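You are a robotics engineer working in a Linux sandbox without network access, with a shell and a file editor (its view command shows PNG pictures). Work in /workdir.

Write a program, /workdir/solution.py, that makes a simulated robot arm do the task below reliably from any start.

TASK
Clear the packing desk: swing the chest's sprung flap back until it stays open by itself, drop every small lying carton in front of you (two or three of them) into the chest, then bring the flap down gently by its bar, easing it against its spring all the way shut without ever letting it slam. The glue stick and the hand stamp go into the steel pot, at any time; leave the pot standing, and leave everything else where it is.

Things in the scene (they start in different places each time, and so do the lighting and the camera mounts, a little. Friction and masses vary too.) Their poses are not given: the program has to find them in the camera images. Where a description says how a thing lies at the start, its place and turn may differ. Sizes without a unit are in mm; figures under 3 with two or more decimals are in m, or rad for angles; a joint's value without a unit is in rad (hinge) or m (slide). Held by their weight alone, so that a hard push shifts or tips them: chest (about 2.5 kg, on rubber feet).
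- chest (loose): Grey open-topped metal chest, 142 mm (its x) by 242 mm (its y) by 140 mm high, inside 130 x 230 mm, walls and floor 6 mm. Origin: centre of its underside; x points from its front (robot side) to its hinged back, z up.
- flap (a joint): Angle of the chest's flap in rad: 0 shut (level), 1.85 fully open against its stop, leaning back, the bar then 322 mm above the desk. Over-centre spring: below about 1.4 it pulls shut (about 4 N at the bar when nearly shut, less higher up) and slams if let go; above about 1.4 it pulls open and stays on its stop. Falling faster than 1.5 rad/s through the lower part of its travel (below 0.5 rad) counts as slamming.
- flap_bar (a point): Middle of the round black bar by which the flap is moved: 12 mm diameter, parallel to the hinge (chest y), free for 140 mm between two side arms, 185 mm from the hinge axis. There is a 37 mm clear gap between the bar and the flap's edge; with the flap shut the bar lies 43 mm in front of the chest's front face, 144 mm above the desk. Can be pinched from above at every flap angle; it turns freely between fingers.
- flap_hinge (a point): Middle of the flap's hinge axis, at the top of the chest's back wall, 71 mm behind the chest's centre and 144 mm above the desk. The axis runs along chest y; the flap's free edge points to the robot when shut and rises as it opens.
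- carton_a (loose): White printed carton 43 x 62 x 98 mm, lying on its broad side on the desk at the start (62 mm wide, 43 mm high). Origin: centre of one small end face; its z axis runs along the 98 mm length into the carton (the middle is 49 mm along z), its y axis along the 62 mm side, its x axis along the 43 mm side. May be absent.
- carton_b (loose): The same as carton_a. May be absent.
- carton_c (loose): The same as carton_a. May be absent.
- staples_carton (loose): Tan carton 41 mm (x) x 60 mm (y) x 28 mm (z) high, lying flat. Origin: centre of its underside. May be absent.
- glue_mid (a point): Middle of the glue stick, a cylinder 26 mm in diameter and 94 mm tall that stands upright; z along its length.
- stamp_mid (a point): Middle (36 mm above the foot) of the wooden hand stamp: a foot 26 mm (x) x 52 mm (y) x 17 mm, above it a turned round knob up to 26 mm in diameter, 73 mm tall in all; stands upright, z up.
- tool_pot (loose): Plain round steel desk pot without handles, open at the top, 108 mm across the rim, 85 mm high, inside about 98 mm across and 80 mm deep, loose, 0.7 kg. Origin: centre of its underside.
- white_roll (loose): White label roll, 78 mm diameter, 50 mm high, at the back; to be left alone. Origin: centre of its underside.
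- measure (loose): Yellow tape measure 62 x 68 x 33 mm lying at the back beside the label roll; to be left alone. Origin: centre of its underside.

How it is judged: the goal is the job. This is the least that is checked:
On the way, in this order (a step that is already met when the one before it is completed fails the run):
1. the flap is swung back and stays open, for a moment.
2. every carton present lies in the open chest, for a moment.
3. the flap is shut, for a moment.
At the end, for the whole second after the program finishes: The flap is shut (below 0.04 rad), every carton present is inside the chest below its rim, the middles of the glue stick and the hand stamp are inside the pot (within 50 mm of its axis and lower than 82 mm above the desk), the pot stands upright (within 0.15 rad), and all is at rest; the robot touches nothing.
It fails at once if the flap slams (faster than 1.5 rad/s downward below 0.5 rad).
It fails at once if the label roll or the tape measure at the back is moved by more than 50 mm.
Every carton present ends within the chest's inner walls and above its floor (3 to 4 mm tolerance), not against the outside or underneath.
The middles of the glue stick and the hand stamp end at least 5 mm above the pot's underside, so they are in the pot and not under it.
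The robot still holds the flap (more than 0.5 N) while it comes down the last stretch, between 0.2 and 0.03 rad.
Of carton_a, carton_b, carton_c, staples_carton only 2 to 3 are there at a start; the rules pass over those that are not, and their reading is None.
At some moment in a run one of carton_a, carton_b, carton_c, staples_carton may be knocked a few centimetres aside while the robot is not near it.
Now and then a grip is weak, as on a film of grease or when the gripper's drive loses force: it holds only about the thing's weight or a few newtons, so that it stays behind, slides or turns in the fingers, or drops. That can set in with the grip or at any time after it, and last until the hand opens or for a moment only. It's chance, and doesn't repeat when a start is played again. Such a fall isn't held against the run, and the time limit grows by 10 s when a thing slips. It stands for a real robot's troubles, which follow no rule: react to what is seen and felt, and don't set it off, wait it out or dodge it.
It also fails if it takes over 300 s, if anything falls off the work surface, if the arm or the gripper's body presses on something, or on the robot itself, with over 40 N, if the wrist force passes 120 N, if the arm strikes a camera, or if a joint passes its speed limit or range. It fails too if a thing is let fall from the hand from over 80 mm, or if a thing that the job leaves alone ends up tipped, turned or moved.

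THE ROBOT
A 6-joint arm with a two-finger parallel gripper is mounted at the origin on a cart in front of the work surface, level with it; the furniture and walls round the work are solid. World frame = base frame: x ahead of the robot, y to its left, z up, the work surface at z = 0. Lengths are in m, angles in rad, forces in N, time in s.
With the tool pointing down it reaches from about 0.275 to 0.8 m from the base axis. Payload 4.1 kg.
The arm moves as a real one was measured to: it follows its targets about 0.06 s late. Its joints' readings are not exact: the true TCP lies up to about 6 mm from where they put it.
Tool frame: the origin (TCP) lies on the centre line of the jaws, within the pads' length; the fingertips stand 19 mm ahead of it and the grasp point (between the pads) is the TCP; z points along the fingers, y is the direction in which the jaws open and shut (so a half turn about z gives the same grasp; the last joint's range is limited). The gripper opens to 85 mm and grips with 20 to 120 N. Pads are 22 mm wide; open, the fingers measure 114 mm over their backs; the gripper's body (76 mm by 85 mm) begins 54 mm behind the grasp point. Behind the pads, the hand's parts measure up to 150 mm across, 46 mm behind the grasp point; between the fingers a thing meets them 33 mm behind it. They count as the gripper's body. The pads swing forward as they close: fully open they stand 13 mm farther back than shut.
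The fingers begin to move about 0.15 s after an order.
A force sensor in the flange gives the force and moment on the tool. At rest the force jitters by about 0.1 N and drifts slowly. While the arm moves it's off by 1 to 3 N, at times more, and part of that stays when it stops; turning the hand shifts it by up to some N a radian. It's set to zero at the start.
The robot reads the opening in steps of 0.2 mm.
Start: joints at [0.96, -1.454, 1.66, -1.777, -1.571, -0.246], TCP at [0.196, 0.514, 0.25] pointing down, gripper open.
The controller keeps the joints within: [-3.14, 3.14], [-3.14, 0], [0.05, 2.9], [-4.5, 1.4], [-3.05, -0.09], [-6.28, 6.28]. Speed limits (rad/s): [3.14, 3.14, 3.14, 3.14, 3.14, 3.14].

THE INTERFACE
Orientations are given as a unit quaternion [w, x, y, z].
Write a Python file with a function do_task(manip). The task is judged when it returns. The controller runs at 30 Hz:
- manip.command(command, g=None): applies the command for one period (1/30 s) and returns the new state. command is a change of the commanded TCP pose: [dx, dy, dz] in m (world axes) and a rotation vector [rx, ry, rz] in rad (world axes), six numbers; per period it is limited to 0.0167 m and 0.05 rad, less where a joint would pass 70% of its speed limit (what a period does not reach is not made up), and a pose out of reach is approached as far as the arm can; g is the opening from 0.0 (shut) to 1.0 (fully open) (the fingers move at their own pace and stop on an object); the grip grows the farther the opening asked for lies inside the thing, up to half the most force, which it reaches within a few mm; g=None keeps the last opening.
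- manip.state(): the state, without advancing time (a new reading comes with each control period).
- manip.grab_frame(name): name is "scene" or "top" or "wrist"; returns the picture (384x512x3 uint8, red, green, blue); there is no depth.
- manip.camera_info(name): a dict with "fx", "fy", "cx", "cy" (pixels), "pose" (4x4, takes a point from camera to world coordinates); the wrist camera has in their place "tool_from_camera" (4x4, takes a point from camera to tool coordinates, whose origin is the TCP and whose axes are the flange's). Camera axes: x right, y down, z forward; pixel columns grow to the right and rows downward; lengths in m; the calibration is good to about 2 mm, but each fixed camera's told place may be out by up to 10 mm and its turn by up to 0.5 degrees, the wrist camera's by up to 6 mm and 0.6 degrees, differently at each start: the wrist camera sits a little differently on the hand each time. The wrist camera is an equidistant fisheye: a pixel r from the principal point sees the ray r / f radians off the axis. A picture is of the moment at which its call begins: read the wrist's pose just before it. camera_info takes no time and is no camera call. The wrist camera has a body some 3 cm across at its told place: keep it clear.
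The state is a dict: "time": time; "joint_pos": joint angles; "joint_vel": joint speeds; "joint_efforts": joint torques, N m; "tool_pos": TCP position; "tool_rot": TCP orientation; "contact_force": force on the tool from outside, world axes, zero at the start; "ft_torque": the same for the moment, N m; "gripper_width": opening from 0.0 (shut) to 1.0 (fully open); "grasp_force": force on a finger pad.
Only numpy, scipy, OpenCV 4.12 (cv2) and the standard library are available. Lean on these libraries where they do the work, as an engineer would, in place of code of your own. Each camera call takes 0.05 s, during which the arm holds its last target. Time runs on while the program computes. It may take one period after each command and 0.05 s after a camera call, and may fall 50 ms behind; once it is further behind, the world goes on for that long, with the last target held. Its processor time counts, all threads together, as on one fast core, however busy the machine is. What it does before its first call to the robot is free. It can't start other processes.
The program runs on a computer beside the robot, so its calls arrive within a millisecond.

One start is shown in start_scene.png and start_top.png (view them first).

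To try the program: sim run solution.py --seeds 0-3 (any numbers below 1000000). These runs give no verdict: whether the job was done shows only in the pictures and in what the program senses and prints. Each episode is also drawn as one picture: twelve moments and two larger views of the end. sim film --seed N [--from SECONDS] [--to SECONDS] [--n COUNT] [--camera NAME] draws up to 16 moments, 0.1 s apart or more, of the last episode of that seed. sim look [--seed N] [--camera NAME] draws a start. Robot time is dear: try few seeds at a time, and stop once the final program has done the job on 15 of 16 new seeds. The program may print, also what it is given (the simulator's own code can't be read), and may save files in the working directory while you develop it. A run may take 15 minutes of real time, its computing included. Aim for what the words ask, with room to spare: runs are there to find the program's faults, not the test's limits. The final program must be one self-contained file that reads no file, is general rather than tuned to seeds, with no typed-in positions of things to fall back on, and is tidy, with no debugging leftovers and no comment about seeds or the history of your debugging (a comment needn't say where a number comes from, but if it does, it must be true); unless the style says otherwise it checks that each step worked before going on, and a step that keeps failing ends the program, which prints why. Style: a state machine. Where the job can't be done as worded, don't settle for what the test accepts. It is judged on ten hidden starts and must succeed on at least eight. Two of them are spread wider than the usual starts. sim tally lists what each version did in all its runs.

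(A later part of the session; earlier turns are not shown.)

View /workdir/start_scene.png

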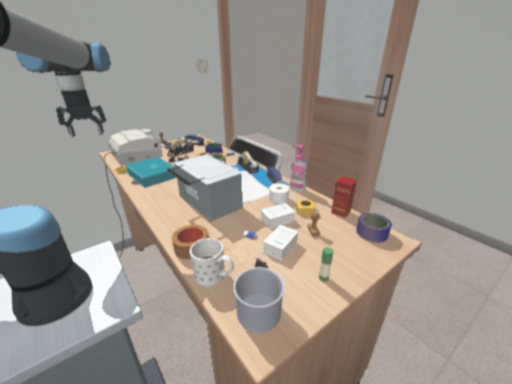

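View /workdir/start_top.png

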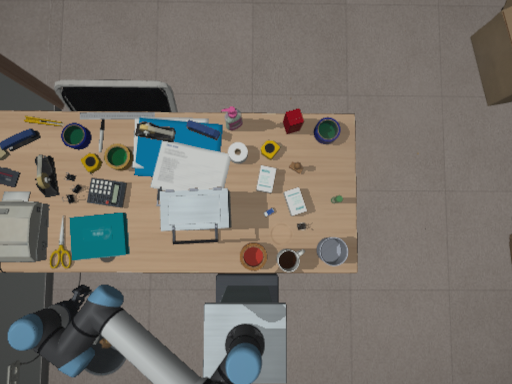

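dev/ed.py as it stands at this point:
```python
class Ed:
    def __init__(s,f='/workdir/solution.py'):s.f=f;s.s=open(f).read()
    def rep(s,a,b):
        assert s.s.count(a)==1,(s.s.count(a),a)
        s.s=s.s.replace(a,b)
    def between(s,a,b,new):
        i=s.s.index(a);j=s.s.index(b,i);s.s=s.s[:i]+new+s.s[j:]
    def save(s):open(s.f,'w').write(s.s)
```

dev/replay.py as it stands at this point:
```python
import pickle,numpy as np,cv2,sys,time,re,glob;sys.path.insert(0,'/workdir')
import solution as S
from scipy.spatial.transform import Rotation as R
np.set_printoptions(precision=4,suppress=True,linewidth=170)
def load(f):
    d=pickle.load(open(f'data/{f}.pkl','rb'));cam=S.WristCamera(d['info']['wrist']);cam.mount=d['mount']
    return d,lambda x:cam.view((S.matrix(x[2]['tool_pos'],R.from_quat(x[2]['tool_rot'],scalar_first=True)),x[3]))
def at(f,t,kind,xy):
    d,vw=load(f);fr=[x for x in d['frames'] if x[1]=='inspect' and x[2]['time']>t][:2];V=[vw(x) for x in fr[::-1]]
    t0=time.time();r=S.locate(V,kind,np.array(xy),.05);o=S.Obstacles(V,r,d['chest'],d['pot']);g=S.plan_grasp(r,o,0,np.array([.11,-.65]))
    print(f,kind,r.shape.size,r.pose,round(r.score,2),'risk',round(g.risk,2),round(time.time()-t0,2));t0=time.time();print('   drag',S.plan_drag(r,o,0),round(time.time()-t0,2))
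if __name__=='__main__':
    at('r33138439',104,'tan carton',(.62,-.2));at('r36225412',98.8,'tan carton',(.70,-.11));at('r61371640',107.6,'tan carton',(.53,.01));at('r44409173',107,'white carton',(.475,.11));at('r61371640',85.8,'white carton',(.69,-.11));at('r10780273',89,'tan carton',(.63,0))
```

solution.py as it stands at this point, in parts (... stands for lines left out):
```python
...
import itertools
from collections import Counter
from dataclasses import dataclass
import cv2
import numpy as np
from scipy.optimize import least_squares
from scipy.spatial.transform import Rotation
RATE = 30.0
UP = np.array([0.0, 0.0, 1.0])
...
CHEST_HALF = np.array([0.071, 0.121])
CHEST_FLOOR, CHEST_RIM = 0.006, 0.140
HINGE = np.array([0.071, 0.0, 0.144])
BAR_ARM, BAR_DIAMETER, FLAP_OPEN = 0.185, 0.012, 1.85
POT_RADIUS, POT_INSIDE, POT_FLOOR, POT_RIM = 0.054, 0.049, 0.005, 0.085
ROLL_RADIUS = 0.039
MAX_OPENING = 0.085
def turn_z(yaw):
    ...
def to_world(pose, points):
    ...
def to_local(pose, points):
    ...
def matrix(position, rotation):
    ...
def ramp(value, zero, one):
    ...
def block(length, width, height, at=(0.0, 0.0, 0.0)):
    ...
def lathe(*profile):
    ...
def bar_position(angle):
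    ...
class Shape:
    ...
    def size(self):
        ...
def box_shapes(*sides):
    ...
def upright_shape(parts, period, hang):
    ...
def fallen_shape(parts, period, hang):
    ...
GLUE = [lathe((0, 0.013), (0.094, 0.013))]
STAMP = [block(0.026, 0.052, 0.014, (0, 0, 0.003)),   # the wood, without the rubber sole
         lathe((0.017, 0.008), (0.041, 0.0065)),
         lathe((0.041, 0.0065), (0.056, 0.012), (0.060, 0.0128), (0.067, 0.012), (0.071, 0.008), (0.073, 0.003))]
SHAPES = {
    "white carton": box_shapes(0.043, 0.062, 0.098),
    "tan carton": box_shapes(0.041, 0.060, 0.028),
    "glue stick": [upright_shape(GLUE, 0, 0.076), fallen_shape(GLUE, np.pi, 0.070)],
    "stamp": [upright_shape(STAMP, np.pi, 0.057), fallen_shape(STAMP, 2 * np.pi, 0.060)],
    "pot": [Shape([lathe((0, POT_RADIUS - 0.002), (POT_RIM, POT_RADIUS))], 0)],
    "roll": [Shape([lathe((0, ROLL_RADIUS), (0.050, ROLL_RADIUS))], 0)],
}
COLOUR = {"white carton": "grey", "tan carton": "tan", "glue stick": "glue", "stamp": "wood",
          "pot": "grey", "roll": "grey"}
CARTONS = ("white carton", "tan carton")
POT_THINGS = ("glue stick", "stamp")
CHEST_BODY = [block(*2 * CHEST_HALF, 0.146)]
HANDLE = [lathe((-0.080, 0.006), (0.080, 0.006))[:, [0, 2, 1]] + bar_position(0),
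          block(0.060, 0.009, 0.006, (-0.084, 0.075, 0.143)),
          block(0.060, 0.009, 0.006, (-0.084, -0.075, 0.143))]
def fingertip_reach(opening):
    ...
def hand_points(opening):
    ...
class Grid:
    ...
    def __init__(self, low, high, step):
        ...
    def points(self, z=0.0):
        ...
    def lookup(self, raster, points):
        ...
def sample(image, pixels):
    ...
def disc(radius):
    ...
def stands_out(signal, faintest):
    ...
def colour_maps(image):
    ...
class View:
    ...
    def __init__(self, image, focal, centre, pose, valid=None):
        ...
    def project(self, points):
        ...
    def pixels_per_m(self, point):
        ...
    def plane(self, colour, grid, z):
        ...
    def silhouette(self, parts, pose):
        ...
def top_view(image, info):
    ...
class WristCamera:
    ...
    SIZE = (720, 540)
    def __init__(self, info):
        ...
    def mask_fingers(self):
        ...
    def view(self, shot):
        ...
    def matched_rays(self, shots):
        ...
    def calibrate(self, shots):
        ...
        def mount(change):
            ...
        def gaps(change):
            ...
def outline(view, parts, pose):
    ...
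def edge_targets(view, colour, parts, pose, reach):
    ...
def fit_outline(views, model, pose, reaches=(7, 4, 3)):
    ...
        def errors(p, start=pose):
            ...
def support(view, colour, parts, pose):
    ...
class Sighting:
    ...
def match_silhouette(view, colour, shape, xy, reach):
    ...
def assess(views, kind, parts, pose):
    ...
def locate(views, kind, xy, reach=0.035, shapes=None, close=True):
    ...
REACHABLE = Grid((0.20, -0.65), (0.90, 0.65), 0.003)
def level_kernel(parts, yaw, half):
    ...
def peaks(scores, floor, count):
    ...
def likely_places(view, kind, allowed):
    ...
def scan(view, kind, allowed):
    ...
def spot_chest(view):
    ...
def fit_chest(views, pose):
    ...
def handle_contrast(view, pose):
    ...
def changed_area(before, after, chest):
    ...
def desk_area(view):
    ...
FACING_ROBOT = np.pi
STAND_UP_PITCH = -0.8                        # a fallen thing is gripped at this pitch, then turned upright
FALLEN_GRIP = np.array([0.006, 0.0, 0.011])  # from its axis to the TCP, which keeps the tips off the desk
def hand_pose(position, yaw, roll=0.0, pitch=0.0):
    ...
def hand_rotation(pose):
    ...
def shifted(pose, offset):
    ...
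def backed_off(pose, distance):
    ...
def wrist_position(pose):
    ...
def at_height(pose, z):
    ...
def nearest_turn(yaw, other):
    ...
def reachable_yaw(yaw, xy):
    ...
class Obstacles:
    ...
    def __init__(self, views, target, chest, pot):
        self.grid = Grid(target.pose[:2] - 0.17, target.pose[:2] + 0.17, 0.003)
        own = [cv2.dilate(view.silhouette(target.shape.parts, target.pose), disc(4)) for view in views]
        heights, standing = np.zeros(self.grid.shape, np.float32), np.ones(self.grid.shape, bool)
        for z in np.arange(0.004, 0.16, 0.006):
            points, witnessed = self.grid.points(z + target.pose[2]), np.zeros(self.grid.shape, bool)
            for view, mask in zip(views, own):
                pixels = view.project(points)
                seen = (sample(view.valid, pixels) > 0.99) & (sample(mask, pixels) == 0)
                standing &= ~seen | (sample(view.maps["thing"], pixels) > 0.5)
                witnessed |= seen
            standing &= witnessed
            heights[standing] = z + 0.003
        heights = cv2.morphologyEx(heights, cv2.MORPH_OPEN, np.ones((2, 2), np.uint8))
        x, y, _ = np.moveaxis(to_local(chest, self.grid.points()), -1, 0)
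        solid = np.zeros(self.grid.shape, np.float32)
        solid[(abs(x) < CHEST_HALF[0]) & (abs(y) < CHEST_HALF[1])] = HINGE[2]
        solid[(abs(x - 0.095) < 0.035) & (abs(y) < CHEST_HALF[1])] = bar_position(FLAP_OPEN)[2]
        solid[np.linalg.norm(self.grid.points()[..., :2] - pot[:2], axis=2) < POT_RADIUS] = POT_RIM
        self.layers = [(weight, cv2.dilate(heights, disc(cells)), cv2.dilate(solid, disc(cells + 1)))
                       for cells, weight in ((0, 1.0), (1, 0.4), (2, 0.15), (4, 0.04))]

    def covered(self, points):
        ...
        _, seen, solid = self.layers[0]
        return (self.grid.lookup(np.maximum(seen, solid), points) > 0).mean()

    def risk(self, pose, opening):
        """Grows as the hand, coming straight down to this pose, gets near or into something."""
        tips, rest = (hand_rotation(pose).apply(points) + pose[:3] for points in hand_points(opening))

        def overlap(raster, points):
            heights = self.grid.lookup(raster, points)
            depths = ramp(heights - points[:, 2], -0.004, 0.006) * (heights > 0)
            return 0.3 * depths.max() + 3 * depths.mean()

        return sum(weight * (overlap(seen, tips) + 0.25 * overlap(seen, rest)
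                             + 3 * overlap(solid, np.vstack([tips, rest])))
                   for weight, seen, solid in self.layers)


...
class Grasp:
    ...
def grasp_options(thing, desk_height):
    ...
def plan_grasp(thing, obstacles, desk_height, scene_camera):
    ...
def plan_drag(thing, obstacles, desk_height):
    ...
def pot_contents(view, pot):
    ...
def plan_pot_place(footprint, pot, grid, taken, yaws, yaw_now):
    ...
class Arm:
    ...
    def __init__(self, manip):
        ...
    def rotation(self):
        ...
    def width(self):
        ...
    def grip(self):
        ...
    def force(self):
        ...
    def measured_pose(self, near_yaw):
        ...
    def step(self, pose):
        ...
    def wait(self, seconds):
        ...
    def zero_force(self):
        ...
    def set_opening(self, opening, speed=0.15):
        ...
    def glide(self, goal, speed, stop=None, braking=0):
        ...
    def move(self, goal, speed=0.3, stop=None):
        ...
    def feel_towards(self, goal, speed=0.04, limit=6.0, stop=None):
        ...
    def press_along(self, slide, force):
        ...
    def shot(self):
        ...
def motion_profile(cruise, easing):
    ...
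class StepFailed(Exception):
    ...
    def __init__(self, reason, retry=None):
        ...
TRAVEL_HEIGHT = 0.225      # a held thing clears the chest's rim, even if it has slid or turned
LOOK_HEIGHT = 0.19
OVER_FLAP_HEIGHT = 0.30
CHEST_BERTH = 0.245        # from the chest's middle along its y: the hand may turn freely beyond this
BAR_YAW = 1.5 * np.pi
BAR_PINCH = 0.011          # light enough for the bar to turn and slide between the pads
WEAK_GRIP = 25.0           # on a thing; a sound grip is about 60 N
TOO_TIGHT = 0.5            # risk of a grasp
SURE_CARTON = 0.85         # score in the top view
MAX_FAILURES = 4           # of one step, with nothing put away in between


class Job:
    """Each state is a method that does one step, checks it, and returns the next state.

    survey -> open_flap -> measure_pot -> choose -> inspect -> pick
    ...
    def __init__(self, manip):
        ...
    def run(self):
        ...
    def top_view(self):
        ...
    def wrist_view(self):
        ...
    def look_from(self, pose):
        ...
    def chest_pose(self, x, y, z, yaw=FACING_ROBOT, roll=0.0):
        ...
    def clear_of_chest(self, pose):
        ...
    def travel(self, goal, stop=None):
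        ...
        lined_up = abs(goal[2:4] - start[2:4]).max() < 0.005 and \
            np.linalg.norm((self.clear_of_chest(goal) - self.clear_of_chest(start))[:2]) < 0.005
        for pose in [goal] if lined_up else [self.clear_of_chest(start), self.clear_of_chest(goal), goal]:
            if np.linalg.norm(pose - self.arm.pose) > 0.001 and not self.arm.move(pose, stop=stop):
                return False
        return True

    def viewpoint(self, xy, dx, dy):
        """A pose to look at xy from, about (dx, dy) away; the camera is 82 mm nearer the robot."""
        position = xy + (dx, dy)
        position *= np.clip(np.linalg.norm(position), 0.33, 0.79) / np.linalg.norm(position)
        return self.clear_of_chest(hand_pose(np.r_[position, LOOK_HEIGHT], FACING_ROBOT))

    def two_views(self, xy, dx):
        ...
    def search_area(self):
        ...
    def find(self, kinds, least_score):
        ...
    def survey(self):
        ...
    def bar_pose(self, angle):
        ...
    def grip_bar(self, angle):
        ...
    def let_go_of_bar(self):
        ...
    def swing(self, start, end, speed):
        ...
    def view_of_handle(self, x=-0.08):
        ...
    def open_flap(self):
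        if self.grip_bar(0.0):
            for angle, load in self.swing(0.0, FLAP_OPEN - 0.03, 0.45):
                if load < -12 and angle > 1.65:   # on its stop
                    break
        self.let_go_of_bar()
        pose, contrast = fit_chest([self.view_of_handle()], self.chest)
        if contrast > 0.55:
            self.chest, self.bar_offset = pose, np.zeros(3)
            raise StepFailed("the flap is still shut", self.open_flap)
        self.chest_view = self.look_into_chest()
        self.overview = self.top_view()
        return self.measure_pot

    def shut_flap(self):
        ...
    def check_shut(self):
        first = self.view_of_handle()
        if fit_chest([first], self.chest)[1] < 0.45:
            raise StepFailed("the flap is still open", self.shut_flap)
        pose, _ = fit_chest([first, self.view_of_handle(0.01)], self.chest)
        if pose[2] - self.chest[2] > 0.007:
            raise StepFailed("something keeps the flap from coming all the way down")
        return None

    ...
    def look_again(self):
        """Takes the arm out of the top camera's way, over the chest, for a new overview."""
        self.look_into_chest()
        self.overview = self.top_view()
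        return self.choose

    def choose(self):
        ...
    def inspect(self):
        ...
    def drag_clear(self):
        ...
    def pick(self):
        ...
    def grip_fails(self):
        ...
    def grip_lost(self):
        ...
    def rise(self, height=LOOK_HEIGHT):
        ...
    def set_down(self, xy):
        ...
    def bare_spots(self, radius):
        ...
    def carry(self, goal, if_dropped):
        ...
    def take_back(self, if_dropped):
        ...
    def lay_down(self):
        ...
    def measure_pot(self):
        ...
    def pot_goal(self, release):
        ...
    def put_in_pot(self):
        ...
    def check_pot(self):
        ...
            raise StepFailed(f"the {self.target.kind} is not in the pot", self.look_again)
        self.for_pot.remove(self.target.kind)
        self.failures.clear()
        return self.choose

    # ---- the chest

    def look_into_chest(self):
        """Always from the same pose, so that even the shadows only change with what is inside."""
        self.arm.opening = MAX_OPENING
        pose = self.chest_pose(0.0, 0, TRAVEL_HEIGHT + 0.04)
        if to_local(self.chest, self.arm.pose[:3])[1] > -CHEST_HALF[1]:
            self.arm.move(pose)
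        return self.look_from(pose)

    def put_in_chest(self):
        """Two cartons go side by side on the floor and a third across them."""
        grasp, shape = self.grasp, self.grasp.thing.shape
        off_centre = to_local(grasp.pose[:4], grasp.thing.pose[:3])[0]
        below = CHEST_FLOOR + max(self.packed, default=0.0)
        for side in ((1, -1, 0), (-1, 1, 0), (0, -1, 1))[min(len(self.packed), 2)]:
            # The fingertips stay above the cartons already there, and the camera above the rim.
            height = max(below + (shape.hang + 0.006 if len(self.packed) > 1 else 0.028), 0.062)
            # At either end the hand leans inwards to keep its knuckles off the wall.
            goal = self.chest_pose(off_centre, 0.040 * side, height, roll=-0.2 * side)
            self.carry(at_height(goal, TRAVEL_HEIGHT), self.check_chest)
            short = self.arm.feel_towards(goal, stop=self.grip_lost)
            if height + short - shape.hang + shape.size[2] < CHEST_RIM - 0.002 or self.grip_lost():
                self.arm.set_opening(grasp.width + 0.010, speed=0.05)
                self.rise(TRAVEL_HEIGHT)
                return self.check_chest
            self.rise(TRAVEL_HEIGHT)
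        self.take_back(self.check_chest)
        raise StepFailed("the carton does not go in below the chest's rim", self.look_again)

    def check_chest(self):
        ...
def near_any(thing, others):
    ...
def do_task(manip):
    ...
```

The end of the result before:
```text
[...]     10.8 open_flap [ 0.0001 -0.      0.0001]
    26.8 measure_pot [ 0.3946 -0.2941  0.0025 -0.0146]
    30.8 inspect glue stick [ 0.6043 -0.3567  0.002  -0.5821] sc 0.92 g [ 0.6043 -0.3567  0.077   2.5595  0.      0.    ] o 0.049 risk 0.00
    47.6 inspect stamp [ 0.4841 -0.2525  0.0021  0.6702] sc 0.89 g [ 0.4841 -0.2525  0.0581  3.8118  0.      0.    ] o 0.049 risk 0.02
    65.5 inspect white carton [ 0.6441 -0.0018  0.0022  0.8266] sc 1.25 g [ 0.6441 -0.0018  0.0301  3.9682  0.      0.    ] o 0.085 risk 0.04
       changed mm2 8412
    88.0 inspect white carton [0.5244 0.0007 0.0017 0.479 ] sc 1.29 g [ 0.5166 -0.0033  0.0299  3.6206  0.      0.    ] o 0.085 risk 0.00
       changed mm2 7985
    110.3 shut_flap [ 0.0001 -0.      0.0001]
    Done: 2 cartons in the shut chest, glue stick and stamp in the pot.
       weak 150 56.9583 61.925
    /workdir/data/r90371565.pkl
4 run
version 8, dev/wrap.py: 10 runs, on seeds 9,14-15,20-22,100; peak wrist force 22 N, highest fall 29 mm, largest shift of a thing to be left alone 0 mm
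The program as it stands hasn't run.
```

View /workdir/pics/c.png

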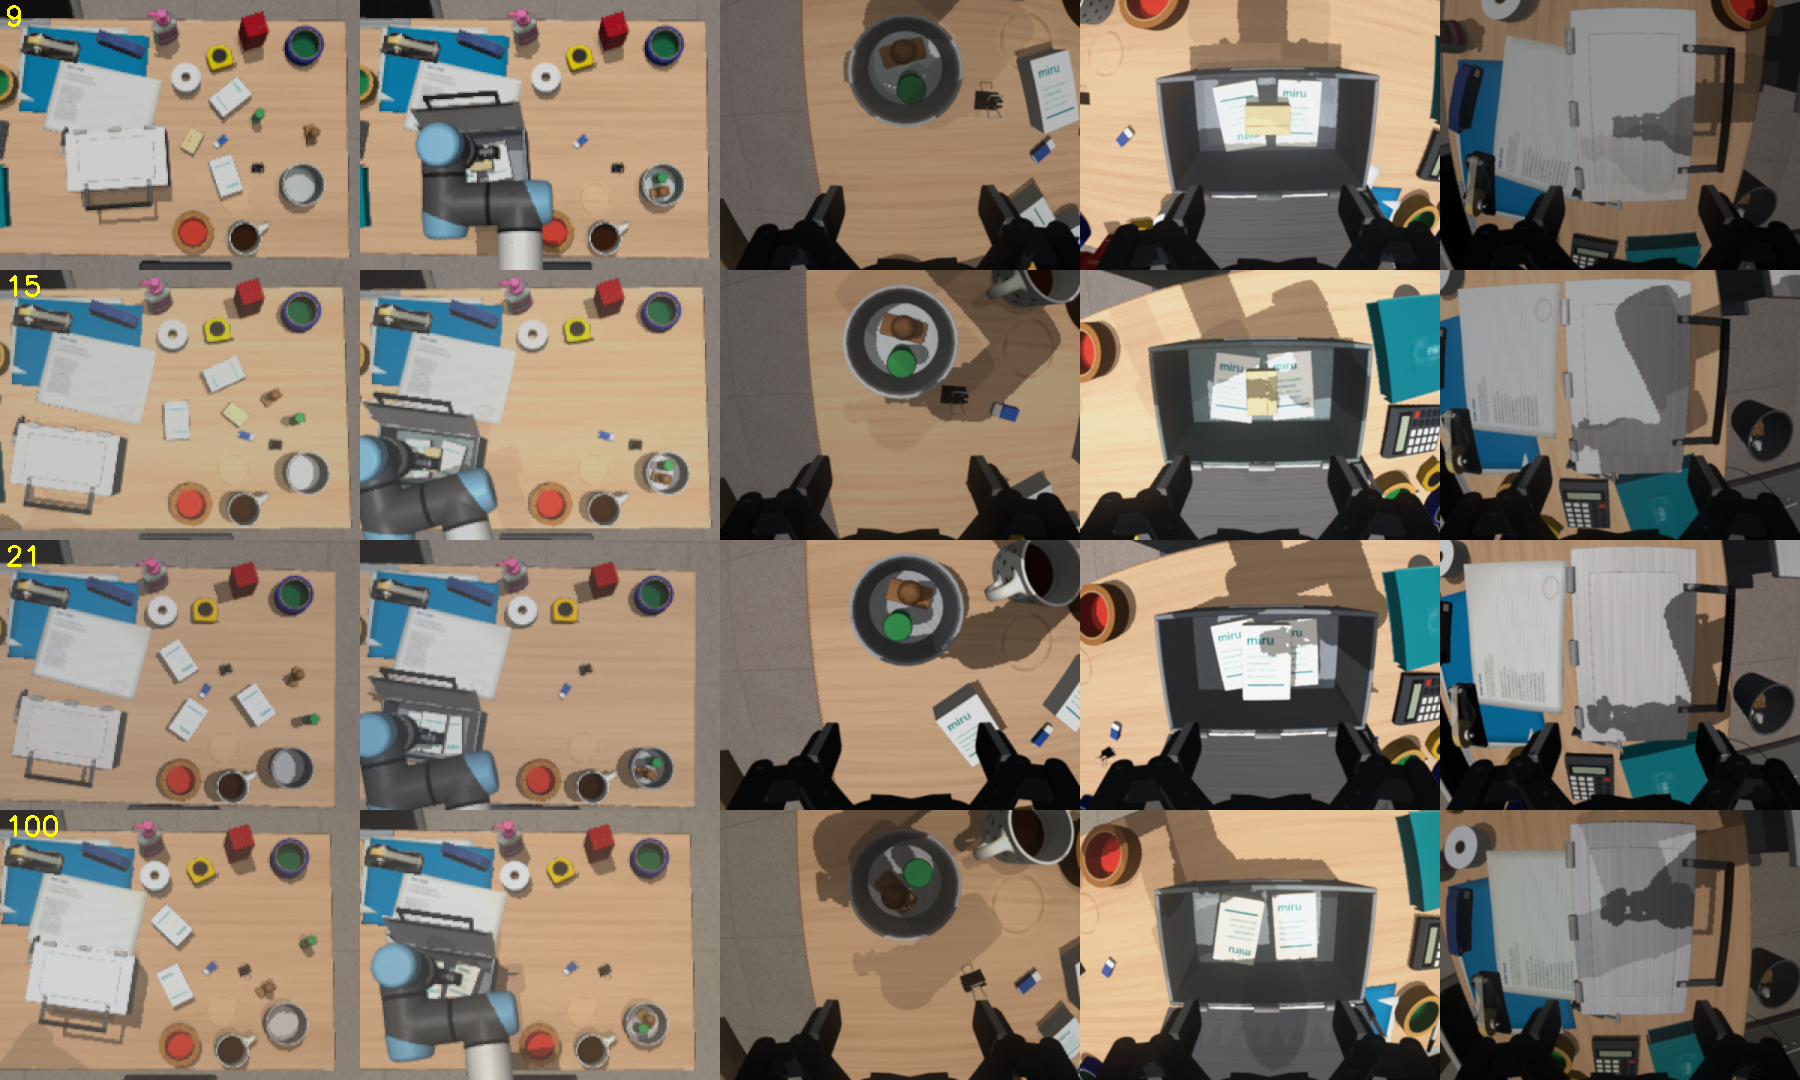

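```bash
cd /workdir; python3 - <<'E'
import pickle,glob
for f in sorted(glob.glob('data/r*.pkl')):
    d=pickle.load(open(f,'rb'));L=d['log']
    t=[(round(l[2]['time'],1),round(l[2]['grasp_force']),round(l[2]['gripper_width']*85,1)) for i,l in enumerate(L) if 'flap' in l[0] and all(abs(x[1]*85-11)<.01 for x in L[i-10:i+1]) and l[2]['grasp_force']<10]
    if t:print(f,t[::15])
import sys;sys.path.insert(0,'dev')
from ed import Ed
e=Ed();rep,between=e.rep,e.between
rep('''        solid[(abs(x - 0.095) < 0.035) & (abs(y) < CHEST_HALF[1])] = bar_position(FLAP_OPEN)[2]
''','''        solid[(abs(x - 0.09) < 0.025) & (abs(y) < CHEST_HALF[1])] = 0.285   # the open flap
        solid[(abs(x - 0.115) < 0.015) & (abs(y) < 0.08)] = 0.33            # and its handle
''')
rep('''
        def overlap(raster, points):''','''        wrist = wrist_position(pose)
        link = to_world(np.r_[wrist, np.arctan2(wrist[1], wrist[0])],
                        list(itertools.product(np.linspace(-0.14, 0.04, 7), (-0.042, 0.042), [-0.02])))

        def overlap(raster, points):''')
rep("np.vstack([tips, rest])","np.vstack([tips, rest, link])")
rep("        if contrast > 0.55:","        if contrast > HANDLE_SEEN:")
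rep("if fit_chest([first], self.chest)[1] < 0.45:","if fit_chest([first], self.chest)[1] < HANDLE_SEEN:")
rep("MAX_FAILURES = 4 ","HANDLE_SEEN = 0.6          # share of the shut flap's handle\nMAX_FAILURES = 4 ")
rep('''        """Takes the arm out of the top camera's way, over the chest, for a new overview."""
        self.look_into_chest()
''','''        """Takes the arm well out of the top camera's way, beyond the chest, for a new overview."""
        self.over_chest(-0.03, 0.12)
''')
between("    def look_into_chest(","    def put_in_chest",'''    def look_into_chest(self):
        """Always from the same pose, so that even the shadows only change with what is inside."""
        self.over_chest(0.0, 0.0)
        return self.wrist_view()

''')
rep('''    def viewpoint(self''','''    def over_chest(self, x, y):
        self.arm.opening = MAX_OPENING
        local = to_local(self.chest, self.arm.pose[:3])
        in_front_of_flap = local[0] < 0.03 and local[1] > -CHEST_HALF[1] and local[2] > 0.2
        (self.arm.move if in_front_of_flap else self.travel)(self.chest_pose(x, y, TRAVEL_HEIGHT + 0.04))

    def viewpoint(self''')
e.save()
E
python3 dev/replay.py | grep -v drag; sed -n '/^def desk_area/,$p' solution.py; python3 -m pyflakes solution.py; awk 'length>120' solution.py
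```

```text
r33138439 tan carton [0.06  0.041 0.028] [ 0.6282 -0.1819  0.0023  0.9324] 0.93 risk 0.0 0.2
r36225412 tan carton [0.06  0.041 0.028] [ 0.7008 -0.1135 -0.0057  2.0724] 0.83 risk 0.02 0.19
r61371640 tan carton [0.06  0.041 0.028] [ 0.5341  0.0094 -0.0009  2.6612] 0.85 risk 3.55 0.2
r44409173 white carton [0.098 0.043 0.062] [ 0.4736  0.1115 -0.0016 -0.0938] 0.69 risk 3.16 0.24
r61371640 white carton [0.098 0.062 0.043] [ 0.6886 -0.1167  0.0033  2.2644] 1.28 risk 0.0 0.23
r10780273 tan carton [0.06  0.041 0.028] [ 0.6361  0.0053 -0.0004  3.0065] 0.83 risk 0.01 0.19
def desk_area(view):
    """Cells of REACHABLE that lie within the outline of the desk."""
    bare = cv2.erode((view.plane("thing", REACHABLE, 0) < 0.2).astype(np.uint8), disc(3))
    count, labels, stats, _ = cv2.connectedComponentsWithStats(bare)
    largest = labels == 1 + stats[1:, cv2.CC_STAT_AREA].argmax()
    hull = cv2.convexHull(cv2.findNonZero(largest.astype(np.uint8)))
    return cv2.fillConvexPoly(np.zeros(REACHABLE.shape, np.uint8), hull, 1) > 0


# ----------------------------------------------------------------------------- planning
# A hand pose is (x, y, z, yaw, roll, pitch).  With no roll or pitch the hand points down and
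# the camera sits on the side that yaw points to.  Pitch turns it about the jaws' axis.

FACING_ROBOT = np.pi
STAND_UP_PITCH = -0.8                        # a fallen thing is gripped at this pitch, then turned upright
FALLEN_GRIP = np.array([0.006, 0.0, 0.011])  # from its axis to the TCP, which keeps the tips off the desk


def hand_pose(position, yaw, roll=0.0, pitch=0.0):
    return np.r_[position, yaw, roll, pitch]


def hand_rotation(pose):
    return Rotation.from_euler("ZXY", pose[3:]) * Rotation.from_euler("x", np.pi)


def shifted(pose, offset):
    return pose + np.r_[offset, 0, 0, 0]


def backed_off(pose, distance):
    return shifted(pose, hand_rotation(pose).apply((0, 0, -distance)))


def wrist_position(pose):
    return backed_off(pose, 0.255)[:3]


def at_height(pose, z):
    return np.r_[pose[:2], z, pose[3:]]


def nearest_turn(yaw, other):
    """The yaw, give or take whole turns, that is closest to the other."""
    return other + (yaw - other + np.pi) % (2 * np.pi) - np.pi


def reachable_yaw(yaw, xy):
    """The yaw, give or take whole turns, that keeps the last joint well within its range at xy."""
    return nearest_turn(yaw, np.arctan2(xy[1], xy[0]) + 2.3)


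class Obstacles:
    """Heights round a thing: what several views agree is not bare desk, and the chest and pot."""

    def __init__(self, views, target, chest, pot):
        self.grid = Grid(target.pose[:2] - 0.17, target.pose[:2] + 0.17, 0.003)
        own = [cv2.dilate(view.silhouette(target.shape.parts, target.pose), disc(4)) for view in views]
        heights, standing = np.zeros(self.grid.shape, np.float32), np.ones(self.grid.shape, bool)
        for z in np.arange(0.004, 0.16, 0.006):
            points, witnessed = self.grid.points(z + target.pose[2]), np.zeros(self.grid.shape, bool)
            for view, mask in zip(views, own):
                pixels = view.project(points)
                seen = (sample(view.valid, pixels) > 0.99) & (sample(mask, pixels) == 0)
                standing &= ~seen | (sample(view.maps["thing"], pixels) > 0.5)
                witnessed |= seen
            standing &= witnessed
            heights[standing] = z + 0.003
        heights = cv2.morphologyEx(heights, cv2.MORPH_OPEN, np.ones((2, 2), np.uint8))
        x, y, _ = np.moveaxis(to_local(chest, self.grid.points()), -1, 0)
        solid = np.zeros(self.grid.shape, np.float32)
        solid[(abs(x) < CHEST_HALF[0]) & (abs(y) < CHEST_HALF[1])] = HINGE[2]
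        solid[(abs(x - 0.09) < 0.025) & (abs(y) < CHEST_HALF[1])] = 0.285   # the open flap
        solid[(abs(x - 0.115) < 0.015) & (abs(y) < 0.08)] = 0.33            # and its handle
        solid[np.linalg.norm(self.grid.points()[..., :2] - pot[:2], axis=2) < POT_RADIUS] = POT_RIM
        self.layers = [(weight, cv2.dilate(heights, disc(cells)), cv2.dilate(solid, disc(cells + 1)))
                       for cells, weight in ((0, 1.0), (1, 0.4), (2, 0.15), (4, 0.04))]

    def covered(self, points):
        """The share of some points of the desk on which something stands."""
        _, seen, solid = self.layers[0]
        return (self.grid.lookup(np.maximum(seen, solid), points) > 0).mean()

    def risk(self, pose, opening):
        """Grows as the hand, coming straight down to this pose, gets near or into something."""
        tips, rest = (hand_rotation(pose).apply(points) + pose[:3] for points in hand_points(opening))
        wrist = wrist_position(pose)
        link = to_world(np.r_[wrist, np.arctan2(wrist[1], wrist[0])],
                        list(itertools.product(np.linspace(-0.14, 0.04, 7), (-0.042, 0.042), [-0.02])))

        def overlap(raster, points):
            heights = self.grid.lookup(raster, points)
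            depths = ramp(heights - points[:, 2], -0.004, 0.006) * (heights > 0)
            return 0.3 * depths.max() + 3 * depths.mean()

        return sum(weight * (overlap(seen, tips) + 0.25 * overlap(seen, rest)
                             + 3 * overlap(solid, np.vstack([tips, rest, link])))
                   for weight, seen, solid in self.layers)


@dataclass
class Grasp:
    thing: Sighting
    pose: np.ndarray
    width: float
    opening: float
    risk: float
    cost: float


def grasp_options(thing, desk_height):
    """Yields (hand pose, width, how much less it is liked) for each way to take the thing."""
    shape = thing.shape
    base = np.r_[thing.pose[:2], desk_height, thing.pose[3]]
    if shape.fallen:
        for turn in np.arange(0, 2 * np.pi, shape.period):
            position = to_world(base + (0, 0, 0, turn), shape.grip + FALLEN_GRIP)
            yield hand_pose(position, base[3] + turn + np.pi, pitch=STAND_UP_PITCH), shape.width, 0.0
    elif thing.kind in POT_THINGS:
        for turn in np.arange(0, 2 * np.pi, np.pi / 12):
            askew = abs(np.sin(turn)) if shape.period else 0.0
            yield hand_pose(to_world(base, shape.grip), base[3] + turn), shape.width, 0.3 * askew
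    else:
        length, width, _ = shape.size
        for quarter, share in itertools.product(range(4), (0, -0.5, 0.5, -1, 1)):
            across, along = (length, width) if quarter % 2 else (width, length)
            if across < 0.07:
                frame = base + (0, 0, 0, quarter * np.pi / 2)
                position = to_world(frame, np.add(shape.grip, (share * 0.18 * along, 0, 0)))
                yield hand_pose(position, frame[3]), across, 0.12 * share ** 2 + 0.08 * (quarter % 2)


def plan_grasp(thing, obstacles, desk_height, scene_camera):
    """The least risky grasp, or None if each would bring the arm close to the scene camera."""
    grasps = []
    for pose, width, dislike in grasp_options(thing, desk_height):
        pose[3] = reachable_yaw(pose[3], pose[:2])
        if np.linalg.norm(wrist_position(pose)[:2] - scene_camera[:2]) < 0.32:
            continue
        for play, tightness in ((0.023, 0.0), (0.014, 0.12)):
            opening = min(width + play, MAX_OPENING)
            risk = obstacles.risk(pose, opening)
            cost = risk + dislike + tightness + 0.03 * abs(pose[3] - FACING_ROBOT)
            grasps.append(Grasp(thing, pose, width, opening, risk, cost))
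    return min(grasps, key=lambda grasp: grasp.cost, default=None)


def plan_drag(thing, obstacles, desk_height):
    """Where shut fingers press on a hemmed-in carton, and the slide that frees it; or None."""
    length, width, height = thing.shape.size
    base = np.r_[thing.pose[:2], desk_height, thing.pose[3]]
    presses = []
    for point in itertools.product((0, -0.3 * length, 0.3 * length), (0, -0.3 * width, 0.3 * width)):
        options = []
        for turn, pitch in itertools.product(np.arange(0, 2 * np.pi, np.pi / 6), (0.0, 0.35)):
            pose = hand_pose(to_world(base, (*point, height)), reachable_yaw(base[3] + turn, base), pitch=pitch)
            pose = shifted(pose, -hand_rotation(pose).apply((0.011 * (pitch > 0), 0, fingertip_reach(0))))
            cost = obstacles.risk(shifted(pose, 0.005 * UP), 0) + np.hypot(*point) + 0.2 * pitch
            options.append((cost + 0.01 * abs(pose[3] - FACING_ROBOT), pose, np.array(point)))
        presses.append(min(options, key=lambda option: option[0]))

    cells = itertools.product(np.linspace(-0.5, 0.5, 17) * length, np.linspace(-0.5, 0.5, 11) * width, [0])
    footprint = to_world(base, list(cells))
    centred = [(pose, across) for pose, across, dislike in grasp_options(thing, desk_height) if dislike < 0.09]
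    best = (1.5, None)
    for distance, heading in itertools.product((0.03, 0.05, 0.07), np.arange(0, 2 * np.pi, np.pi / 8)):
        way = turn_z(heading)[:2, 0]
        slide = turn_z(base[3] + heading) @ (distance, 0, 0)
        swept = max(obstacles.covered(footprint + share * slide) for share in (0.3, 0.6, 1.0, 1.15))
        slide_cost = 30 * max(swept - obstacles.covered(footprint), 0) + distance
        if slide_cost > best[0]:
            continue
        slide_cost += min(obstacles.risk(shifted(pose, slide), min(across + 0.023, MAX_OPENING))
                          for pose, across in centred)
        for press_cost, press, point in presses:
            # Pressed too near its leading edge, the carton would tip instead of sliding.
            tipping = max(0, *(0.7 * height * abs(way) + point * np.sign(way) - (length / 2, width / 2)))
            cost = slide_cost + press_cost + 60 * tipping
            if cost < best[0]:
                cost += obstacles.risk(shifted(press, slide + 0.005 * UP), 0)
                best = min(best, (cost, (press, slide)), key=lambda option: option[0])
    return best[1]


def pot_contents(view, pot):
    """A raster over the pot, and the cells in it that show each of the things it is to hold."""
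    grid = Grid(pot[:2] - 0.07, pot[:2] + 0.07, 0.001)
    inside = np.linalg.norm(grid.points()[..., :2] - pot[:2], axis=2) < POT_INSIDE + 0.003
    green, warm = (cv2.morphologyEx(((view.plane(colour, grid, 0.065) > 0.5) & inside).astype(np.uint8),
                                    cv2.MORPH_OPEN, disc(2)) > 0 for colour in ("green", "warm"))
    return grid, {"glue stick": green, "stamp": warm}


def plan_pot_place(footprint, pot, grid, taken, yaws, yaw_now):
    """Where and at which yaw a footprint fits best in the pot; the first thing goes to one side."""
    room = POT_INSIDE - np.linalg.norm(grid.points()[..., :2] - pot[:2], axis=2)
    if taken.any():
        room = np.minimum(room, (cv2.distanceTransform((~taken).astype(np.uint8), cv2.DIST_L2, 5)
                                 - cv2.distanceTransform(taken.astype(np.uint8), cv2.DIST_L2, 5)) * grid.step)
    offsets = np.array(list(itertools.product(np.arange(-0.03, 0.031, 0.002), repeat=2)))
    best = (-np.inf, None, None)
    for yaw in yaws:
        points = pot[:2] + offsets[:, None] + footprint @ turn_z(yaw)[:2, :2].T
        merit = grid.lookup(room, points).min(axis=1)
        if not taken.any():
            merit = np.minimum(merit, 0.006) + 0.1 * np.linalg.norm(offsets, axis=1)
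        merit = merit - 0.0005 * abs(yaw - yaw_now)
        if merit.max() > best[0]:
            best = (merit.max(), pot[:2] + offsets[merit.argmax()], yaw)
    return best[1:]


# ----------------------------------------------------------------------------- the arm

class Arm:
    """Straight, smooth moves between hand poses, and what the arm feels."""

    def __init__(self, manip):
        self.manip, self.state = manip, manip.state()
        self.pose = self.measured_pose(near_yaw=0.0)   # the pose last commanded
        self.opening = MAX_OPENING
        self.force_zero = np.zeros(3)

    @property
    def rotation(self):
        return Rotation.from_quat(self.state["tool_rot"], scalar_first=True)

    @property
    def width(self):
        return self.state["gripper_width"] * MAX_OPENING

    @property
    def grip(self):
        return self.state["grasp_force"]

    @property
    def force(self):
        return self.state["contact_force"] - self.force_zero

    def measured_pose(self, near_yaw):
        yaw, roll, pitch = (self.rotation * Rotation.from_euler("x", -np.pi)).as_euler("ZXY")
        return hand_pose(self.state["tool_pos"], nearest_turn(yaw, near_yaw), roll, pitch)

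    def step(self, pose):
        turn = (hand_rotation(pose) * hand_rotation(self.pose).inv()).as_rotvec()
        self.state = self.manip.command(np.r_[pose[:3] - self.pose[:3], turn], self.opening / MAX_OPENING)
        self.pose = pose.copy()

    def wait(self, seconds):
        for _ in range(round(seconds * RATE)):
            self.step(self.pose)

    def zero_force(self):
        self.wait(0.15)
        self.force_zero = np.array(self.state["contact_force"])

    def set_opening(self, opening, speed=0.15):
        """Moves the fingers at a given speed and waits until they have stopped."""
        for self.opening in np.linspace(self.width, opening, int(abs(opening - self.width) / speed * RATE) + 2):
            self.step(self.pose)
        self.wait(0.25)
        for _ in range(int(RATE)):
            before = self.width
            self.wait(0.1)
            if abs(self.width - before) < 0.0005:
                break

    def glide(self, goal, speed, stop=None, braking=0):
        """Moves to the goal; if `stop` calls a halt, brakes over some periods and returns False."""
        start, change = self.pose, goal - self.pose
        cruise = max(np.linalg.norm(change[:3]) / speed, np.linalg.norm(change[3:]) / 1.2)
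        shares = motion_profile(cruise, 0.15 + speed)
        for share, pace in zip(shares, np.diff(shares, prepend=0)):
            self.step(start + share * change)
            if stop and stop():
                for further in np.cumsum(np.linspace(pace, 0, braking + 2)[1:-1]):
                    self.step(start + min(share + further, 1) * change)
                return False
        return True

    def move(self, goal, speed=0.3, stop=None):
        """Moves through free space, making up whatever the controller left out."""
        for _ in range(3):
            if not self.glide(goal, speed, stop, braking=6):
                return False
            self.wait(0.13)
            reached = self.measured_pose(goal[3])
            if np.linalg.norm(reached[:3] - goal[:3]) < 0.003 and abs(reached[3:] - goal[3:]).max() < 0.012:
                return True
            self.wait(0.3)
            self.pose, speed = self.measured_pose(goal[3]), speed / 2
        raise StepFailed("the arm cannot reach its goal")

    def feel_towards(self, goal, speed=0.04, limit=6.0, stop=None):
        """Moves slowly until something is touched, then eases off; returns the distance left."""
        self.zero_force()
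        direction = (goal - self.pose)[:3] / (np.linalg.norm((goal - self.pose)[:3]) + 1e-9)
        if self.glide(goal, speed, lambda: np.linalg.norm(self.force) > limit or (stop and stop())):
< truncated lines 305-565 >
...  self.arm.move(backed_off(self.bar_pose(FLAP_OPEN), 0.09))
        if not self.grip_bar(FLAP_OPEN):
            self.let_go_of_bar()
            raise StepFailed("the bar is not between the fingers", self.shut_flap)
        angle, loads = FLAP_OPEN, []
        for angle, load in self.swing(FLAP_OPEN, 0.08, 0.4):
            loads.append(load)
            if load > 12:
                break
        spring = np.median(loads[-15:])
        for _, load in self.swing(angle, angle - 0.16, 0.05):
            if load > spring + 7:   # the chest has taken the spring's force over, and is being pressed
                break
        self.arm.wait(0.2)
        self.let_go_of_bar()
        return self.check_shut

    def check_shut(self):
        first = self.view_of_handle()
        if fit_chest([first], self.chest)[1] < HANDLE_SEEN:
            raise StepFailed("the flap is still open", self.shut_flap)
        pose, _ = fit_chest([first, self.view_of_handle(0.01)], self.chest)
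        if pose[2] - self.chest[2] > 0.007:
            raise StepFailed("something keeps the flap from coming all the way down")
        return None

    # ---- choosing and picking

    def look_again(self):
        """Takes the arm well out of the top camera's way, beyond the chest, for a new overview."""
        self.over_chest(-0.03, 0.12)
        self.overview = self.top_view()
        return self.choose

    def choose(self):
        """The tall things come first, so that they are out of the way of the rest."""
        if self.for_pot:
            options = self.find(self.for_pot[:1], -0.5)
            if not options:
                raise StepFailed(f"the {self.for_pot[0]} is not to be seen", self.look_again)
        else:
            missing = len(self.packed) < self.cartons_expected
            options = self.find(CARTONS, SURE_CARTON) or (self.find(CARTONS, 0.5) if missing else [])
            if not options and missing:
                raise StepFailed("a carton is neither in the chest nor to be seen on the desk", self.look_again)
            if not options:
                return self.shut_flap
            options.sort(key=lambda thing: near_any(thing, self.put_off + self.doubted))
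        self.target, self.has_choice = options[0], len(options) > 1 and not self.for_pot
        return self.inspect

    def inspect(self):
        """Looks at the target from two sides and plans the grasp."""
        kind, xy = self.target.kind, self.target.pose[:2]
        doubted = near_any(self.target, self.doubted)
        views = self.two_views(xy, 0.0 if doubted else 0.05)
        thing = locate(views, kind, xy, reach=0.05)
        sure = self.target.score >= (SURE_CARTON if kind in CARTONS else 0.55)
        if thing.score < (0.2 if doubted and sure else 0.55 if kind in CARTONS else 0.45):
            (self.rejected if doubted else self.doubted).append(self.target)
            raise StepFailed(f"no {kind} shows where the top camera saw one", self.look_again)
        self.target = thing
        obstacles = Obstacles(views, thing, self.chest, self.pot)
        desk_height = np.median([thing.pose[2], self.chest[2], self.pot[2]]) / 2
        self.grasp = plan_grasp(thing, obstacles, desk_height, self.scene_camera)
        if self.grasp is None:
            raise StepFailed(f"the {kind} cannot be reached without coming near the scene camera")
        if self.grasp.risk > TOO_TIGHT and kind in CARTONS:
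            if self.has_choice and not near_any(thing, self.put_off):
                self.put_off.append(thing)
                return self.choose
            self.drag = plan_drag(thing, obstacles, desk_height) if self.rearranged < MAX_FAILURES else None
            if self.drag:
                return self.drag_clear
        return self.pick

    def drag_clear(self):
        """Slides a carton by its top to where the fingers fit round it."""
        press, slide = self.drag
        self.rearranged += 1
        self.arm.opening = 0.0
        self.travel(at_height(press, LOOK_HEIGHT))
        self.arm.move(shifted(press, 0.02 * UP), speed=0.2)
        touched = self.arm.feel_towards(shifted(press, -0.012 * UP), speed=0.02, limit=4.0) > 0
        if touched:
            self.arm.press_along(slide, force=7.0)
        self.rise()
        if not touched:
            raise StepFailed("there is no carton's top under the fingers", self.look_again)
        self.target.pose[:2] += 0.6 * slide[:2]
        return self.inspect

    def pick(self):
        grasp, thing = self.grasp, self.grasp.thing
        view = self.look_from(hand_pose(np.r_[grasp.pose[:2], LOOK_HEIGHT - 0.015], grasp.pose[3]))
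        now = locate([view], thing.kind, thing.pose[:2], shapes=[thing.shape])
        turned = thing.shape.period and abs(np.sin(now.pose[3] - thing.pose[3])) > 0.25
        if now.score > 0.3 and (turned or np.linalg.norm(now.pose[:2] - thing.pose[:2]) > 0.008):
            self.target = now
            raise StepFailed(f"the {thing.kind} has moved", self.inspect)
        if now.score < thing.score - 0.9:
            raise StepFailed(f"the {thing.kind} has gone", self.look_again)
        self.arm.opening = grasp.opening
        if thing.shape.fallen:
            self.arm.move(at_height(grasp.pose, self.arm.pose[2]))
        self.arm.move(at_height(grasp.pose, thing.shape.size[2] + 0.04), speed=0.2)
        if self.arm.feel_towards(grasp.pose) > 0.008:
            self.rise()
            raise StepFailed(f"the fingers met something on the way down to the {thing.kind}", self.inspect)
        self.arm.set_opening(grasp.width - 0.012, speed=0.06)
        self.arm.opening = 0.0
        self.held_width = self.arm.width
        if abs(self.held_width - grasp.width) > 0.008:
            self.arm.set_opening(grasp.opening)
            self.rise()
            if self.held_width < 0.005 and thing.score < 0.9 and thing.kind in CARTONS:
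                self.rejected.append(thing)
            raise StepFailed(f"the {thing.kind} is not squarely between the fingers", self.look_again)
        if not (self.arm.move(shifted(self.arm.pose, 0.025 * UP), 0.06, self.grip_fails)
                and self.arm.move(at_height(self.arm.pose, thing.shape.hang + 0.11), 0.2, self.grip_fails)):
            self.set_down(self.arm.pose[:2])
            raise StepFailed(f"the grip on the {thing.kind} gave way as it was lifted", self.inspect)
        if thing.kind in POT_THINGS:
            return self.put_in_pot
        return self.lay_down if thing.shape.size[2] > 0.07 else self.put_in_chest

    # ---- carrying

    def grip_fails(self):
        return self.arm.grip < WEAK_GRIP or abs(self.arm.width - self.held_width) > 0.004

    def grip_lost(self):
        return self.arm.width < 0.4 * self.held_width

    def rise(self, height=LOOK_HEIGHT):
        self.arm.move(at_height(self.arm.pose, max(height, self.arm.pose[2])), speed=0.2)

    def set_down(self, xy):
        """Lowers whatever is still held to the desk, lets go and rises again."""
        low = np.r_[xy, self.grasp.pose[2], self.arm.pose[3:]]
        near = at_height(low, min(self.arm.pose[2], self.grasp.thing.shape.hang + 0.045))
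        if self.arm.glide(near, 0.25, self.grip_lost, braking=3):
            self.arm.feel_towards(low, speed=0.03, stop=self.grip_lost)
        if not self.grip_lost():
            self.arm.set_opening(self.grasp.opening)
        self.rise()

    def bare_spots(self, radius):
        """Places on the desk with nothing within the radius, and with room for the hand."""
        points = REACHABLE.points()
        own = np.linalg.norm(points[..., :2] - self.target.pose[:2], axis=2) < self.target.shape.size[0] / 2 + 0.01
        bare = ((self.overview.plane("thing", REACHABLE, 0) < 0.5) | own) & self.search_area()
        room = cv2.distanceTransform(bare.astype(np.uint8), cv2.DIST_L2, 5) * REACHABLE.step
        usable = (to_local(self.chest, points)[..., 1] < -CHEST_BERTH + 0.01) \
            & (np.linalg.norm(points[..., :2] - self.pot[:2], axis=2) > POT_RADIUS + 0.07) \
            & (points[..., 0] > 0.42) & (np.linalg.norm(points, axis=2) < 0.75)
        return points[usable & (room > radius), :2]

    def carry(self, goal, if_dropped):
        """Travels with a thing in the hand.  If the grip weakens, the thing is set down to be
        gripped afresh, unless there is no free place for it close by."""
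        spots = self.bare_spots(0.075 if self.target.kind in CARTONS else 0.05)
        if self.travel(goal, self.grip_fails):
            return
        distances = np.linalg.norm(spots - self.arm.pose[:2], axis=1)
        if not self.grip_lost() and (distances < 0.035).any():
            self.set_down(spots[distances.argmin()])
            raise StepFailed(f"the grip on the {self.target.kind} gave way and it was set down", self.look_again)
        if not self.travel(goal, self.grip_lost):
            self.rise(TRAVEL_HEIGHT)
            raise StepFailed(f"the {self.target.kind} was dropped on the way", if_dropped)

    def take_back(self, if_dropped):
        """Puts the held thing down again where it came from."""
        self.rise(TRAVEL_HEIGHT)
        self.carry(at_height(self.grasp.pose, TRAVEL_HEIGHT), if_dropped)
        self.set_down(self.grasp.pose[:2])

    def lay_down(self):
        """Tips a carton that stands on end onto its side, on the barest part of the desk."""
        spots = next((spots for spots in map(self.bare_spots, (0.10, 0.085, 0.07)) if len(spots)), None)
        self.rearranged += 1
        if spots is None or self.rearranged > MAX_FAILURES:
            self.set_down(self.arm.pose[:2])
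            raise StepFailed("the carton stands on end and cannot be laid down")
        spot = spots[np.linalg.norm(spots - self.arm.pose[:2], axis=1).argmin()]
        goal = hand_pose(np.r_[spot - (0.01, 0), 0.065], 0.0, pitch=STAND_UP_PITCH)
        self.carry(at_height(goal, LOOK_HEIGHT), self.look_again)
        self.arm.move(at_height(goal, 0.115), speed=0.2)
        self.arm.feel_towards(goal, speed=0.03)
        self.arm.set_opening(MAX_OPENING, speed=0.05)
        self.rise()
        return self.look_again

    # ---- the pot

    def measure_pot(self):
        views = self.two_views(self.pot[:2], 0.07)
        pot = locate(views, "pot", self.pot[:2])
        if pot.score < 0.3:
            raise StepFailed("the pot does not show in the wrist camera", self.measure_pot)
        self.pot, self.pot_view = pot.pose, views[0]
        return self.choose

    def pot_goal(self, release):
        """The hand pose at which the held thing is upright in the freest part of the pot."""
        grasp, shape = self.grasp, self.grasp.thing.shape
        askew = 0.0 if shape.fallen else grasp.thing.pose[3] - grasp.pose[3]
        footprint = np.vstack(SHAPES[grasp.thing.kind][0].parts) @ turn_z(askew).T
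        if shape.fallen or (shape.period and abs(np.sin(askew)) > 0.5):
            height = POT_RIM + 0.024   # the fingers stay above the rim
        else:
            height = max(POT_FLOOR + shape.hang + 0.010, 0.083)
            footprint = np.vstack([footprint, hand_points(release)[0]])
        # A leaning hand keeps the wrist on the side away from the scene camera.
        yaws = reachable_yaw(np.pi / 12 * np.arange(9 if shape.fallen else 24), self.pot)
        grid, contents = pot_contents(self.pot_view, self.pot)
        xy, yaw = plan_pot_place(footprint[:, :2], self.pot, grid, contents["glue stick"] | contents["stamp"],
                                 yaws, self.arm.pose[3])
        goal = hand_pose(np.r_[xy, height + self.pot[2] / 2], yaw)
        if shape.fallen:
            goal = shifted(goal, turn_z(yaw) @ (FALLEN_GRIP[2], 0, FALLEN_GRIP[0]))
            goal[5] = STAND_UP_PITCH + np.pi / 2
        return goal

    def put_in_pot(self):
        hang, release = self.grasp.thing.shape.hang, self.grasp.width + 0.009
        goal = self.pot_goal(release)
        self.carry(at_height(goal, POT_RIM + hang + 0.045), self.check_pot)
        short = self.arm.feel_towards(goal, limit=5.0, stop=self.grip_lost)
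        if goal[2] + short - hang > POT_RIM - 0.015 and not self.grip_lost():
            self.take_back(self.check_pot)
            raise StepFailed(f"the {self.target.kind} met something at the pot's mouth", self.measure_pot)
        self.arm.set_opening(release, speed=0.05)
        self.rise()
        return self.check_pot

    def check_pot(self):
        self.pot_view = self.look_from(self.viewpoint(self.pot[:2], 0.07, 0))
        _, contents = pot_contents(self.pot_view, self.pot)
        if contents[self.target.kind].sum() < 150:
            raise StepFailed(f"the {self.target.kind} is not in the pot", self.look_again)
        self.for_pot.remove(self.target.kind)
        self.failures.clear()
        return self.choose

    # ---- the chest

    def look_into_chest(self):
        """Always from the same pose, so that even the shadows only change with what is inside."""
        self.over_chest(0.0, 0.0)
        return self.wrist_view()

    def put_in_chest(self):
        """Two cartons go side by side on the floor and a third across them."""
        grasp, shape = self.grasp, self.grasp.thing.shape
        off_centre = to_local(grasp.pose[:4], grasp.thing.pose[:3])[0]
        below = CHEST_FLOOR + max(self.packed, default=0.0)
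        for side in ((1, -1, 0), (-1, 1, 0), (0, -1, 1))[min(len(self.packed), 2)]:
            # The fingertips stay above the cartons already there, and the camera above the rim.
            height = max(below + (shape.hang + 0.006 if len(self.packed) > 1 else 0.028), 0.062)
            # At either end the hand leans inwards to keep its knuckles off the wall.
            goal = self.chest_pose(off_centre, 0.040 * side, height, roll=-0.2 * side)
            self.carry(at_height(goal, TRAVEL_HEIGHT), self.check_chest)
            short = self.arm.feel_towards(goal, stop=self.grip_lost)
            if height + short - shape.hang + shape.size[2] < CHEST_RIM - 0.002 or self.grip_lost():
                self.arm.set_opening(grasp.width + 0.010, speed=0.05)
                self.rise(TRAVEL_HEIGHT)
                return self.check_chest
            self.rise(TRAVEL_HEIGHT)
        self.take_back(self.check_chest)
        raise StepFailed("the carton does not go in below the chest's rim", self.look_again)

    def check_chest(self):
        before, self.chest_view = self.chest_view, self.look_into_chest()
        self.overview = self.top_view()
        if changed_area(before, self.chest_view, self.chest) < 0.0008:
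            raise StepFailed("the carton has not arrived in the chest", self.choose)
        self.packed.append(self.target.shape.size[2])
        self.rearranged = 0
        self.failures.clear()
        return self.choose


def near_any(thing, others):
    return any(np.linalg.norm(thing.pose[:2] - other.pose[:2]) < 0.035 for other in others)


def do_task(manip):
    cv2.setNumThreads(1)
    Job(manip).run()
```

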